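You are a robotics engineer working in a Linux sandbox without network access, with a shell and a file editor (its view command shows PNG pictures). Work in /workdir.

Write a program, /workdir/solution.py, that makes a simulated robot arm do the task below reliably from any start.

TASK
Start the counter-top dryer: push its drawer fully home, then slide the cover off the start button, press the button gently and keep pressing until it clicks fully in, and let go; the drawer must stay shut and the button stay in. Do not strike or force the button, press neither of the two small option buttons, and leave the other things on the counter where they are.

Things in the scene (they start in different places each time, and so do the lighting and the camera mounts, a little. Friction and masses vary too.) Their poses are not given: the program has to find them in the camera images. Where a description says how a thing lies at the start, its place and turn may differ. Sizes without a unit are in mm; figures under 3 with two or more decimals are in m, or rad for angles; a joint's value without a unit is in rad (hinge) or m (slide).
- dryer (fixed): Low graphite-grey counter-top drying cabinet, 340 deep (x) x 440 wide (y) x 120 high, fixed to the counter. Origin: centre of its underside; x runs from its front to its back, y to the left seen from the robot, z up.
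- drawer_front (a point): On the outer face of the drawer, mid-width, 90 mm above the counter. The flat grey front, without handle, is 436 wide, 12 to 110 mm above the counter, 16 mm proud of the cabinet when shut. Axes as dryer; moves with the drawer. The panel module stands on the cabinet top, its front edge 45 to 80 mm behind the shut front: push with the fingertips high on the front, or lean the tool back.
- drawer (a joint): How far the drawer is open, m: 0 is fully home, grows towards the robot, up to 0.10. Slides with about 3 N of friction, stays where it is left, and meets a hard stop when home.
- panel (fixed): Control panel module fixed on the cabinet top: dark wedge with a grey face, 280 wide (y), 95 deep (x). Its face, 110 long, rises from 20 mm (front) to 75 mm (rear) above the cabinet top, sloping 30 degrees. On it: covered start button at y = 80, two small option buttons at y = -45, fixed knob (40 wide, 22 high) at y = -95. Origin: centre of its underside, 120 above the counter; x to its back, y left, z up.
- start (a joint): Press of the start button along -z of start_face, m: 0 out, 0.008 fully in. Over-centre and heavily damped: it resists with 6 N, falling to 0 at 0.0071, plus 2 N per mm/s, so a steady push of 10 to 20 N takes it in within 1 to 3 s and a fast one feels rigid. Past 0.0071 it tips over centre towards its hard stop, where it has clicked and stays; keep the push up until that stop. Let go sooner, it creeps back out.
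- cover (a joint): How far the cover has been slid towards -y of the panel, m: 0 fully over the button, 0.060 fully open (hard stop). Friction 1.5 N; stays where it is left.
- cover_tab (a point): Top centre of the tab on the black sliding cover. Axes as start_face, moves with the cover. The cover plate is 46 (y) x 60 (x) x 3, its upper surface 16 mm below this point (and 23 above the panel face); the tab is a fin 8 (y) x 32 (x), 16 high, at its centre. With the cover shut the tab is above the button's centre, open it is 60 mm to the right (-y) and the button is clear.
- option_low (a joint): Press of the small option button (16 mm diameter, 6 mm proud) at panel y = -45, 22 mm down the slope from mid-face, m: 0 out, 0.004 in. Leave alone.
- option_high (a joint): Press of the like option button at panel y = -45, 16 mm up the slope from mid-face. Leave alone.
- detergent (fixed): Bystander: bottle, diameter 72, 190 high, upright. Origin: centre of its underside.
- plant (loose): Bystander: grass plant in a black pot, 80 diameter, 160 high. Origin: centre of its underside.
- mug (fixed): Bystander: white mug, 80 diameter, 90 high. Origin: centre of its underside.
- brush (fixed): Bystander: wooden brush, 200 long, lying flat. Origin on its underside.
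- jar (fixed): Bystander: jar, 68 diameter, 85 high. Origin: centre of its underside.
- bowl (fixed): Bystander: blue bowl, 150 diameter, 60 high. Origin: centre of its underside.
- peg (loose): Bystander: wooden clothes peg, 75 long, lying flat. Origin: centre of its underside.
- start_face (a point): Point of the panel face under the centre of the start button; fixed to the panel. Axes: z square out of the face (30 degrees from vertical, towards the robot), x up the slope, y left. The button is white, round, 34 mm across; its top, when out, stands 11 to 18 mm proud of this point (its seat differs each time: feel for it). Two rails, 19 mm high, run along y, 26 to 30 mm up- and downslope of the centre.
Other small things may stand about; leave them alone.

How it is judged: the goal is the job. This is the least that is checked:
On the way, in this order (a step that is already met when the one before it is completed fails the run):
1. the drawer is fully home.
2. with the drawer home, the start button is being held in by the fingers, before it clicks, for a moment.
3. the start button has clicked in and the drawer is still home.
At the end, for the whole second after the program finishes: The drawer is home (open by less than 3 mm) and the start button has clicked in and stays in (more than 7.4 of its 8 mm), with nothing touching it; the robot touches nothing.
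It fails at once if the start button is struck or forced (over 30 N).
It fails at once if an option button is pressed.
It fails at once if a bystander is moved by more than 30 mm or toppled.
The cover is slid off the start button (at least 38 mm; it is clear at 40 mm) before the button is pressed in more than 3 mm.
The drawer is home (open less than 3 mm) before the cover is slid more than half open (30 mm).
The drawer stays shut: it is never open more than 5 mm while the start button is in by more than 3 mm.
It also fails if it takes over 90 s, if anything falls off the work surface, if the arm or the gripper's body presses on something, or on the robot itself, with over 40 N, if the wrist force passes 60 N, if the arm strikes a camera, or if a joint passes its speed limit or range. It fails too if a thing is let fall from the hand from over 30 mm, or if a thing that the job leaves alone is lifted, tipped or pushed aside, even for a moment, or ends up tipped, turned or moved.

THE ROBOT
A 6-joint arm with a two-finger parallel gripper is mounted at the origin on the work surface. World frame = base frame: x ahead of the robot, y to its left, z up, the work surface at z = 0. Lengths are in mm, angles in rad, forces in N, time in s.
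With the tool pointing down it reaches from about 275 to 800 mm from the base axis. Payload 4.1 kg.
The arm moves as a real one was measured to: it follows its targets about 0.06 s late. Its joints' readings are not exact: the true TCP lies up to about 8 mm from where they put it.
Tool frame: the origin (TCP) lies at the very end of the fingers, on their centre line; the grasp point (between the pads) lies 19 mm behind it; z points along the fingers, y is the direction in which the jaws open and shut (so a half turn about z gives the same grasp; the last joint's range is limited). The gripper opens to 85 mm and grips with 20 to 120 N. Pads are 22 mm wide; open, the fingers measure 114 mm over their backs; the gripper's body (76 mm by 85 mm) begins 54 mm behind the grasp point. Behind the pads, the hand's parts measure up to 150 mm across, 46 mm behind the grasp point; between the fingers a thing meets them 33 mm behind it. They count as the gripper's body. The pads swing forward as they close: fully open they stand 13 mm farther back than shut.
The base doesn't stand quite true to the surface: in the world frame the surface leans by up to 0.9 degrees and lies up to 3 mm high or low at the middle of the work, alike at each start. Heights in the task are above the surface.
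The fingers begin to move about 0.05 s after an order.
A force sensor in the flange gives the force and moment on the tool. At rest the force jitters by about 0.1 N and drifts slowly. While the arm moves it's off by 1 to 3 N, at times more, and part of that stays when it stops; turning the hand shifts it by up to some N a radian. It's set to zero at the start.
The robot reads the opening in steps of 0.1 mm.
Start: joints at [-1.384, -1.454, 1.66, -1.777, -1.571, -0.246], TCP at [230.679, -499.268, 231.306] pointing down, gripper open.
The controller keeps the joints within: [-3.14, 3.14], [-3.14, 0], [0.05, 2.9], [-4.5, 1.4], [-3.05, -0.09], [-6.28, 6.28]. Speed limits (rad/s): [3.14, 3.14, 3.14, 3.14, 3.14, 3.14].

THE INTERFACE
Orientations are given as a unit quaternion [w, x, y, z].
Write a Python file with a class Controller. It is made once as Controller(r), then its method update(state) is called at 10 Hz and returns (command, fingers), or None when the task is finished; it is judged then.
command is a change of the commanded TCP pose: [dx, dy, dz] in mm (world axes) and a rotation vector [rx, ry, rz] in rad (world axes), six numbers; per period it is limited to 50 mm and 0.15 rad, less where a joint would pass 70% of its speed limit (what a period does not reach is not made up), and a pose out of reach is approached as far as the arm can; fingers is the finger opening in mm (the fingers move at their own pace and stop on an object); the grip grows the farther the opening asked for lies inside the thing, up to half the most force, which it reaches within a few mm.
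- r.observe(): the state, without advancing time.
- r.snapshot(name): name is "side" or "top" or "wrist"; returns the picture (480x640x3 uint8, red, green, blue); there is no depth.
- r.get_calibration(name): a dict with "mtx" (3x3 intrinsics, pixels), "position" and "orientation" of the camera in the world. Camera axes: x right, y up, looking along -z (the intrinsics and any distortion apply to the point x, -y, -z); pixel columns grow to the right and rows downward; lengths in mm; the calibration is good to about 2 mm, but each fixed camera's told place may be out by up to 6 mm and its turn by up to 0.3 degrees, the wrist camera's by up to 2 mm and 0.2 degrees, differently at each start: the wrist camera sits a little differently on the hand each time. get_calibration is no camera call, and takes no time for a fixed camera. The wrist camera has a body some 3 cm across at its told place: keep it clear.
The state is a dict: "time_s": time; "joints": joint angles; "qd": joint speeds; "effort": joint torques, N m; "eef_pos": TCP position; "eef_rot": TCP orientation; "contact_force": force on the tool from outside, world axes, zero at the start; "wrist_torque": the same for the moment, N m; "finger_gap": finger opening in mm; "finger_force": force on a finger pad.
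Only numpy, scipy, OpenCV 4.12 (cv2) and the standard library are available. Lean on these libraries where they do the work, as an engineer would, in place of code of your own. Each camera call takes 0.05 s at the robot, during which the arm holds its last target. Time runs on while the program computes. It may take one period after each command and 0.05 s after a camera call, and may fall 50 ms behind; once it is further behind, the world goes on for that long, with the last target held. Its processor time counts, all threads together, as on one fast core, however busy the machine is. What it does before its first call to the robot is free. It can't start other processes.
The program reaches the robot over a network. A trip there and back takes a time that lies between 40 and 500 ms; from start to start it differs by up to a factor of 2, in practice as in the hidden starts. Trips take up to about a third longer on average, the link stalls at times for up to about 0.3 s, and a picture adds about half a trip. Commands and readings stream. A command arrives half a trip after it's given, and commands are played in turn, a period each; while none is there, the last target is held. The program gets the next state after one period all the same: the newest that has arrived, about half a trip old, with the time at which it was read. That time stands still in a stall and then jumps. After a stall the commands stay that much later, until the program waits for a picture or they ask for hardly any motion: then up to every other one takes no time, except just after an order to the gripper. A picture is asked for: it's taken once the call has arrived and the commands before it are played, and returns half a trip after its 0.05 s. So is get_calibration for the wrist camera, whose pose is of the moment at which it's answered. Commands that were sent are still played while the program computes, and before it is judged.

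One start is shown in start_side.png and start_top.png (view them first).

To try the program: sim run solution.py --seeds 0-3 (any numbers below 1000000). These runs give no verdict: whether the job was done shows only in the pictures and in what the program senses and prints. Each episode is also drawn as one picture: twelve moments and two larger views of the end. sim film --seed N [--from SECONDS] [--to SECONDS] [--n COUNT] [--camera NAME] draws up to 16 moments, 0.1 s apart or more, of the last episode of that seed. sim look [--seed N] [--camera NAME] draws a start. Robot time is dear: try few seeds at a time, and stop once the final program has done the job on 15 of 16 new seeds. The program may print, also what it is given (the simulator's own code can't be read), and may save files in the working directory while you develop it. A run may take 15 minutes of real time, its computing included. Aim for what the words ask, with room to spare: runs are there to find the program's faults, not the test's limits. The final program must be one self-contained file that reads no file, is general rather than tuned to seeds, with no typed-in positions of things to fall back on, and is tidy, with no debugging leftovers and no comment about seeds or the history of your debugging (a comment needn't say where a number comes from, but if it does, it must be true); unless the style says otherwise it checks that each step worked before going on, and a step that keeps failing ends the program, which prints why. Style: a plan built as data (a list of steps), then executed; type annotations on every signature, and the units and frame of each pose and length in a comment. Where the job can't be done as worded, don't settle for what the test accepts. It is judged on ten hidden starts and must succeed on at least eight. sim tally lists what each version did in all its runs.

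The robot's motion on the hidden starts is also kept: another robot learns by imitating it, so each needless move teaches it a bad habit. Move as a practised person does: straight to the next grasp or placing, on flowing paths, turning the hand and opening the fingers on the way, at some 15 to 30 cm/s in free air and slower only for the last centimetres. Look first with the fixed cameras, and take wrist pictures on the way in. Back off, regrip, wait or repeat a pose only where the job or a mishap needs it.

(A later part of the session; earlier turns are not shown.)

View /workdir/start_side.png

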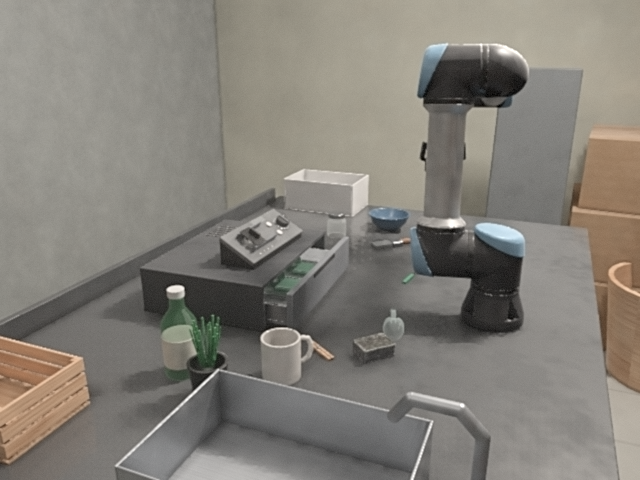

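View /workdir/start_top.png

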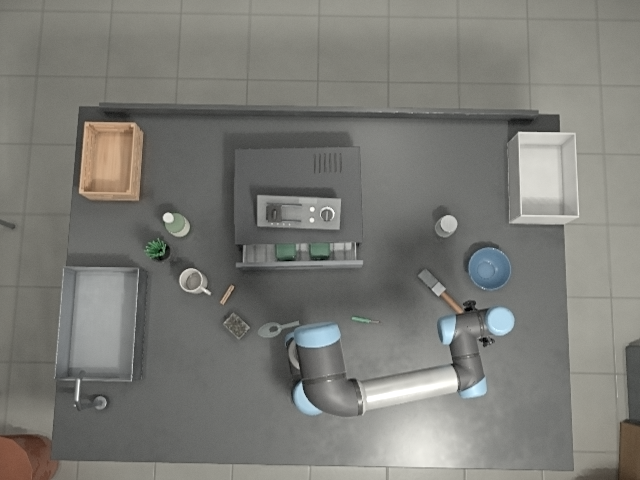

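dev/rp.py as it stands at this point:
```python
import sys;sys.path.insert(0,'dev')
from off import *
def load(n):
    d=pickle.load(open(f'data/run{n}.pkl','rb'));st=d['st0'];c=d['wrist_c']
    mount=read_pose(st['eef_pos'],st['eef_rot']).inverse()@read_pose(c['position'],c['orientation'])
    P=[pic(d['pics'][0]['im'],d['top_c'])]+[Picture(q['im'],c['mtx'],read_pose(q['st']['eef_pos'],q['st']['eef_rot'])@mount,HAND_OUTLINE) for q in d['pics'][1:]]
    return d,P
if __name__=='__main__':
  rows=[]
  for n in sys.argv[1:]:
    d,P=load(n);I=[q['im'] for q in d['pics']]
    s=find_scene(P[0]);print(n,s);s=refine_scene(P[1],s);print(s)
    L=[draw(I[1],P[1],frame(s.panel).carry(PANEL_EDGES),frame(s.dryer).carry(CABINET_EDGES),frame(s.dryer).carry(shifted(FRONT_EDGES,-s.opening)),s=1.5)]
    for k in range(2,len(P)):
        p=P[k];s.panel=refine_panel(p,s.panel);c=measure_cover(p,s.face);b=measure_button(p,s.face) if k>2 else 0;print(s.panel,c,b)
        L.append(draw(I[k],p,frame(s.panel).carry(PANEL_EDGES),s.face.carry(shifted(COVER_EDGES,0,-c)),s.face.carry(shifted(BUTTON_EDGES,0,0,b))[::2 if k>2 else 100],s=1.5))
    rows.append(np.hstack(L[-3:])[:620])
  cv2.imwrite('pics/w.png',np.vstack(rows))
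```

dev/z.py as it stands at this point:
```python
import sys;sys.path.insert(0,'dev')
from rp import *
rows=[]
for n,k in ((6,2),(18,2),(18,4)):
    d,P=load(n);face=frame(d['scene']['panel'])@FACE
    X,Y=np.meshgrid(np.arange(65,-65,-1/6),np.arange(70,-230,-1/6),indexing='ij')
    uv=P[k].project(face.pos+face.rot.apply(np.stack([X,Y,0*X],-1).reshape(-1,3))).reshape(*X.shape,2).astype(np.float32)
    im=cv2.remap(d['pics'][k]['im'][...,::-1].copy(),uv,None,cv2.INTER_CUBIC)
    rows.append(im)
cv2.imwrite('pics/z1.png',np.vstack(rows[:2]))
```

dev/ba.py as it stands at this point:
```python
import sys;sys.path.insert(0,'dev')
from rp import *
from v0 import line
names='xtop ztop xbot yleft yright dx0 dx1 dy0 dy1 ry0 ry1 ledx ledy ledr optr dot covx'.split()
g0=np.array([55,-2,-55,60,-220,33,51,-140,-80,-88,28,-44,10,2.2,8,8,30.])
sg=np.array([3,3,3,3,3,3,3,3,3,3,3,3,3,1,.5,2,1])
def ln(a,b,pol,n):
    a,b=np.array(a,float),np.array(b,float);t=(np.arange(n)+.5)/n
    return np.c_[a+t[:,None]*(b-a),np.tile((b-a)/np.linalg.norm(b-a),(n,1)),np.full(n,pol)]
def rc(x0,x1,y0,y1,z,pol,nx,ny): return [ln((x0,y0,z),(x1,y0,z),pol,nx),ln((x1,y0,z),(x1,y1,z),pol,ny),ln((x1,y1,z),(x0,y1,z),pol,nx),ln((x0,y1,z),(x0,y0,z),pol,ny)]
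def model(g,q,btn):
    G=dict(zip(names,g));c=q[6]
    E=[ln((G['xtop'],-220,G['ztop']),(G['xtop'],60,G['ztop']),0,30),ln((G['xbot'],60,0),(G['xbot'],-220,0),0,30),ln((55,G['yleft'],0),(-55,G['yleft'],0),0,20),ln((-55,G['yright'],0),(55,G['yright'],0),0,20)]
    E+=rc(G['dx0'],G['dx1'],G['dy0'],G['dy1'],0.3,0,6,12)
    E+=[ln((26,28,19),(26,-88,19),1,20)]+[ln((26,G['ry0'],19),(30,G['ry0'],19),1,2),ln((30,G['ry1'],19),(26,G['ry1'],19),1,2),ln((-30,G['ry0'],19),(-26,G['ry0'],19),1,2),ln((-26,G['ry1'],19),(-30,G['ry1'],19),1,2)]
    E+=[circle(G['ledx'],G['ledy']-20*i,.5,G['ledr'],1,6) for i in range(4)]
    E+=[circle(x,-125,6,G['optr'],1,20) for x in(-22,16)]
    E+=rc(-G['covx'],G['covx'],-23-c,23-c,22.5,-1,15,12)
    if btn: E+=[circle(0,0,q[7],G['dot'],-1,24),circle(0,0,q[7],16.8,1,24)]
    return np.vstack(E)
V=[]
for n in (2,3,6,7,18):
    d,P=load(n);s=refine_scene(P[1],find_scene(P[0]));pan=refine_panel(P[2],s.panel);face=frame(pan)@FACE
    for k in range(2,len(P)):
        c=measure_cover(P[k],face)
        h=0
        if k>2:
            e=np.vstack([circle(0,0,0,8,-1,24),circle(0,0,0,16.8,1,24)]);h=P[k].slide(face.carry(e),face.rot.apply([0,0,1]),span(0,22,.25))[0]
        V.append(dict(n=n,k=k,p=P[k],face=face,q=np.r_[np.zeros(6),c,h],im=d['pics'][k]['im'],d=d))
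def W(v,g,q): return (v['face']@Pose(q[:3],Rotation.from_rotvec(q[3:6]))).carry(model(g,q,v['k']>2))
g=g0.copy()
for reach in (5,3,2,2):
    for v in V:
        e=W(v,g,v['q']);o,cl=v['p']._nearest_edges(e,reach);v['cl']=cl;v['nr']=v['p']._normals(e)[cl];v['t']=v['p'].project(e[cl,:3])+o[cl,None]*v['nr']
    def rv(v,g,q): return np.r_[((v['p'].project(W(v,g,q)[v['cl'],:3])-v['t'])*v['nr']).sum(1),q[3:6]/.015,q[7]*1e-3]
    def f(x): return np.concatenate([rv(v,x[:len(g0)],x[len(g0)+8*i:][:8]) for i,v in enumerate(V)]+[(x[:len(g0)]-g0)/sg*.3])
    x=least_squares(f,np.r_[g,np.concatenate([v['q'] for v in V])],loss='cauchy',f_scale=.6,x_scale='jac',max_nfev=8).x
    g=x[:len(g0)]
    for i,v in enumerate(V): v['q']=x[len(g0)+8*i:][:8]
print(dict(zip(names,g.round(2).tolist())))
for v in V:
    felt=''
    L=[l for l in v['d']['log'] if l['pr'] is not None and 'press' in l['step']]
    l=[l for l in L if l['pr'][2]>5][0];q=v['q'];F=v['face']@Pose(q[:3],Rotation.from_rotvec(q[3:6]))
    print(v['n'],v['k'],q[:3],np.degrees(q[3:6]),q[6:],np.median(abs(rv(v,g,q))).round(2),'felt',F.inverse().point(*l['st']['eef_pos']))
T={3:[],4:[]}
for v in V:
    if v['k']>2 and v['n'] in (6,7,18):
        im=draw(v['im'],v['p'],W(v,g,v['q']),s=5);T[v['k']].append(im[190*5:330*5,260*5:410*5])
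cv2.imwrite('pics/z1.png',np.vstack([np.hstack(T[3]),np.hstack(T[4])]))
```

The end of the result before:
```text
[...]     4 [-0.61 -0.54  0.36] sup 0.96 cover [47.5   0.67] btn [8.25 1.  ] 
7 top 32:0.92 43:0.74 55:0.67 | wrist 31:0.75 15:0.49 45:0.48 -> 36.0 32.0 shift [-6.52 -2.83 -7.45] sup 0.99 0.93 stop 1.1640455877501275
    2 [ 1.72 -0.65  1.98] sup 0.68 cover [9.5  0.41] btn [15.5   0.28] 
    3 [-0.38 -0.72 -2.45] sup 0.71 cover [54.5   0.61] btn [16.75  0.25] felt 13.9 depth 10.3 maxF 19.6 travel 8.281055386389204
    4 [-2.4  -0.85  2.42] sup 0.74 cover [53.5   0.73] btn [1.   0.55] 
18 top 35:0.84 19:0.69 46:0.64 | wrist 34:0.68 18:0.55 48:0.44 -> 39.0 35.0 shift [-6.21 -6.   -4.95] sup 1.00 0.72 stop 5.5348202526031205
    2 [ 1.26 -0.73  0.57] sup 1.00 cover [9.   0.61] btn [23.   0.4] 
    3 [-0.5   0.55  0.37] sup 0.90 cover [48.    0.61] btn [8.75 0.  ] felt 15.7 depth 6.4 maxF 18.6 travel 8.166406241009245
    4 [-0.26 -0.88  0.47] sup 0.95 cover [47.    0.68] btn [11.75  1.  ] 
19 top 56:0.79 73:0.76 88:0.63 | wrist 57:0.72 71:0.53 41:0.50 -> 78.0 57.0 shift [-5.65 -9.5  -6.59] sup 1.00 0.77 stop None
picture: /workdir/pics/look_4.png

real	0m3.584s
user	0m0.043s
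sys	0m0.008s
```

```bash
cd /workdir; cat > dev/z.py <<'E'
import sys;sys.path.insert(0,'dev')
from rp import *
rows=[]
for n in map(int,sys.argv[1:]):
    d,P=load(n);s=refine_scene(P[1],find_scene(P[0]));L=[]
    for k in range(2,len(P)):
        p=P[k];s.panel=refine_panel(p,s.panel);c=measure_cover(p,s.face)
        L.append(draw(d['pics'][k]['im'],p,frame(s.panel).carry(PANEL_DETAILS),s.face.carry(shifted(COVER_EDGES,0,-c)),s=2.4)[280:900,330:])
    rows.append(np.hstack([L[0],L[-1]]))
cv2.imwrite('pics/z1.png',np.vstack(rows))
E
python3 dev/z.py 7 6
```

View /workdir/pics/z1.png

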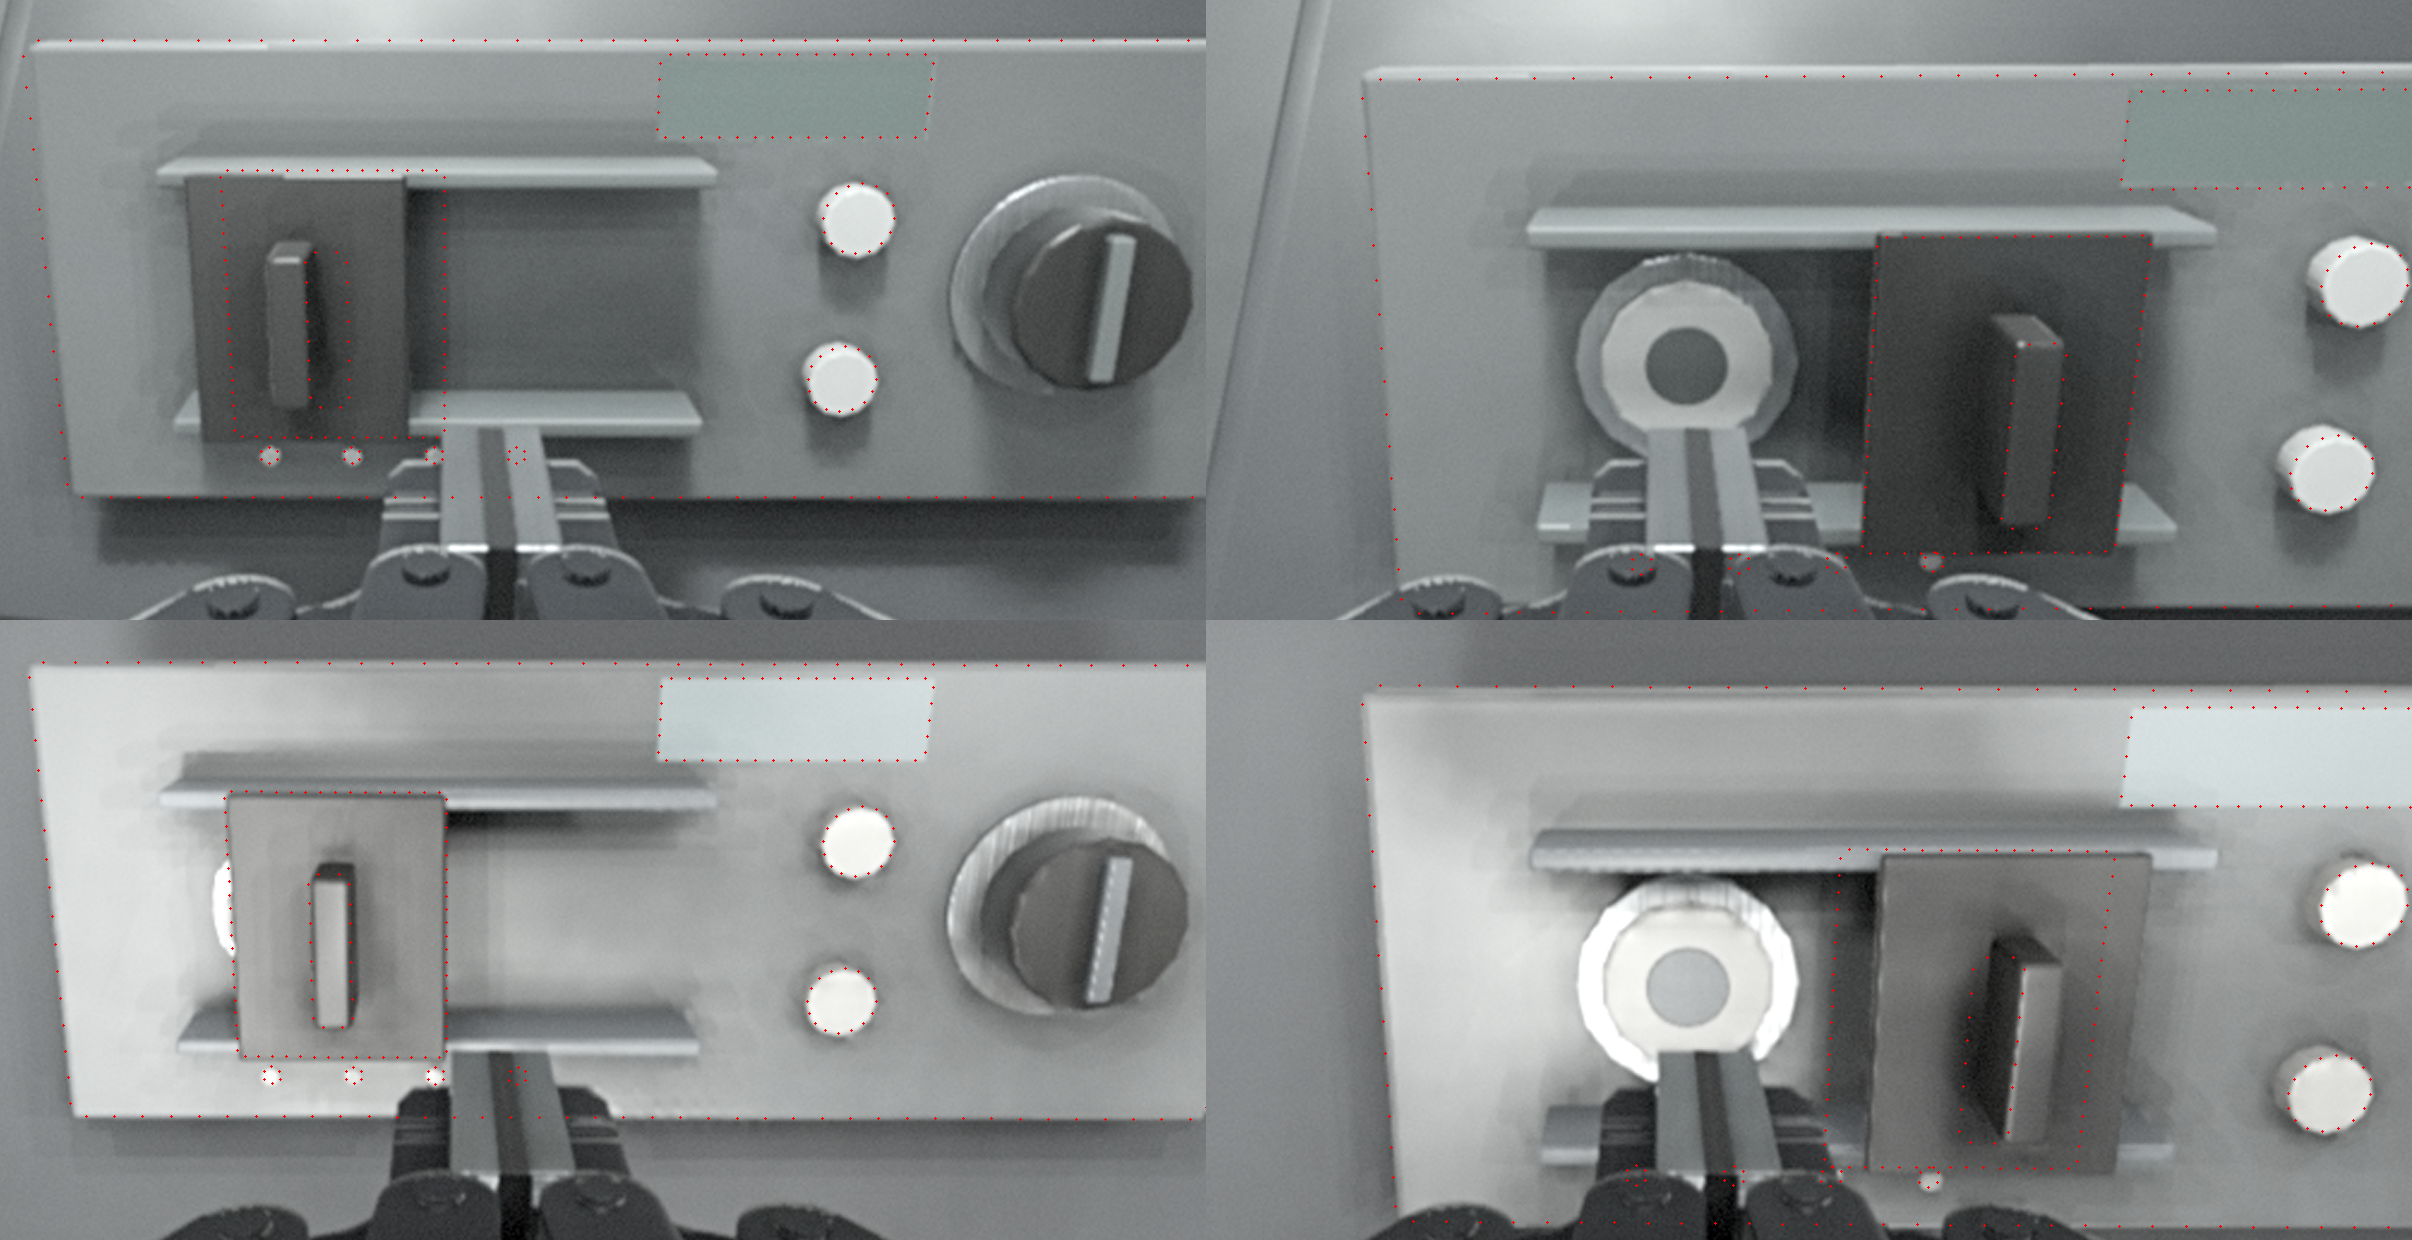

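```bash
cd /workdir; python3 - <<'E'
s=open('dev/ba.py').read()
s=s[:s.index("T={3")]
s=s.replace("dot covx'","dot covx k1 optx optz railx covx0 facez'").replace("8,8,30.])","8,8,30.,0,0,6,26,0,0])").replace(".5,2,1])",".5,2,1,.2,2,2,1,.01,2])")
s=s.replace("ln((G['xtop'],-220,G['ztop']),(G['xtop'],60,G['ztop']),0,30),","")
s=s.replace("ln((26,28,19),(26,-88,19),1,20)","ln((G['railx'],28,19),(G['railx'],-88,19),1,20),ln((-30,28,19),(-30,-88,19),1,20)")
s=s.replace("circle(x,-125,6,","circle(x+G['optx'],-125,G['optz'],")
s=s.replace("(G['xbot'],60,0),(G['xbot'],-220,0)","(G['xbot'],60,G['facez']),(G['xbot'],-220,G['facez'])").replace("(55,G['yleft'],0),(-55,G['yleft'],0)","(55,G['yleft'],G['facez']),(-55,G['yleft'],G['facez'])")
s=s.replace(",circle(0,0,q[7],16.8,1,24)]\n    return","]\n    return").replace("22.5,-1,15,12","22.5,0,15,12")
s=s.replace("c=measure_cover(P[k],face)","c={2:(5.5,59.2),3:(2.6,58.6),6:(9.7,54.3),7:(1.3,54.3),18:(8.5,54.3)}[n][k>2]")
s=s.replace("pan=refine_panel(P[2],s.panel)","pan=P[2].fit_place(PANEL_EDGES,refine_panel(P[2],s.panel),10)")
s=s.replace("        V.append(","        if k>2: h={2:(14,),3:(15,),6:(14.5,8),7:(14.5,8),18:(19,12)}[n][k-3]\n        V.append(")
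s=s.replace("((v['p'].project(W(v,g,q)[v['cl'],:3])-v['t'])","((dis(v['p'].project(W(v,g,q)[v['cl'],:3]),g[17])-v['t'])")
s=s.replace("V=[]","V=[]\ndef dis(u,k):\n    c=np.array([323.4,239.]);r=(u-c)/455.3;return c+(u-c)*(1+k*(r**2).sum(1,keepdims=True))")
s=s.replace("q[3:6]/.015","q[3:6]/.005")
open('dev/ba.py','w').write(s)
E
python3 dev/ba.py
```

```text
{'xtop': 55.0, 'ztop': -2.0, 'xbot': -55.0, 'yleft': 59.95, 'yright': -220.0, 'dx0': 33.25, 'dx1': 51.6, 'dy0': -140.26, 'dy1': -80.04, 'ry0': -89.02, 'ry1': 28.12, 'ledx': -43.85, 'ledy': 10.16, 'ledr': 2.22, 'optr': 7.98, 'dot': 7.82, 'covx': 29.68, 'k1': 0.0, 'optx': -0.26, 'optz': 6.05, 'railx': 25.91, 'covx0': 0.0, 'facez': -0.1}
2 2 [0.02 0.07 0.04] [-0.05 -0.24  0.07] [ 5.32 -0.  ] 0.3 felt [-0.54  0.97 12.64]
2 3 [-0.33  0.12  0.2 ] [-0.04 -0.31 -0.  ] [59.17 14.44] 0.26 felt [-0.18  0.92 12.47]
3 2 [-0.08  0.02 -0.  ] [ 0.01 -0.08  0.01] [ 2.54 -0.  ] 0.25 felt [ 0.07 -0.19 12.21]
3 3 [-0.46 -0.04 -0.19] [-0.06  0.15  0.01] [   58.49 24818.68] 0.31 felt [ 0.4  -0.15 12.4 ]
6 2 [-0.08  0.09  0.01] [-0.   -0.08  0.  ] [9.53 0.  ] 0.25 felt [ 0.15 -0.07 12.15]
6 3 [-0.73  0.18  0.29] [-0.08  0.11 -0.01] [54.12 13.  ] 0.49 felt [ 0.75 -0.18 11.88]
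6 4 [-0.23 -0.12  0.46] [-0.25  0.02 -0.08] [54.57  9.79] 0.69 felt [ 0.27  0.08 11.71]
7 2 [-0.19  0.18 -0.2 ] [-0.04  0.1  -0.01] [ 1.04 -0.  ] 0.27 felt [ 0.23 -0.19 12.92]
7 3 [-0.74  0.15  0.03] [-0.15  0.23  0.01] [53.97 12.74] 0.51 felt [ 0.76 -0.18 12.7 ]
7 4 [ 0.08 -0.07 -0.01] [-0.19 -0.01  0.08] [54.6  10.99] 0.69 felt [-0.02  0.03 12.73]
18 2 [-0.13  0.08  0.  ] [-0.02 -0.22  0.03] [8.24 0.  ] 0.25 felt [ 0.43  0.02 16.63]
18 3 [-0.78  0.12  0.18] [0.08 0.01 0.07] [53.98  3.02] 0.99 felt [ 1.    0.01 16.45]
18 4 [-0.2  -0.01  0.35] [-0.08  0.05 -0.07] [54.6  14.12] 0.75 felt [ 0.41  0.09 16.28]
```

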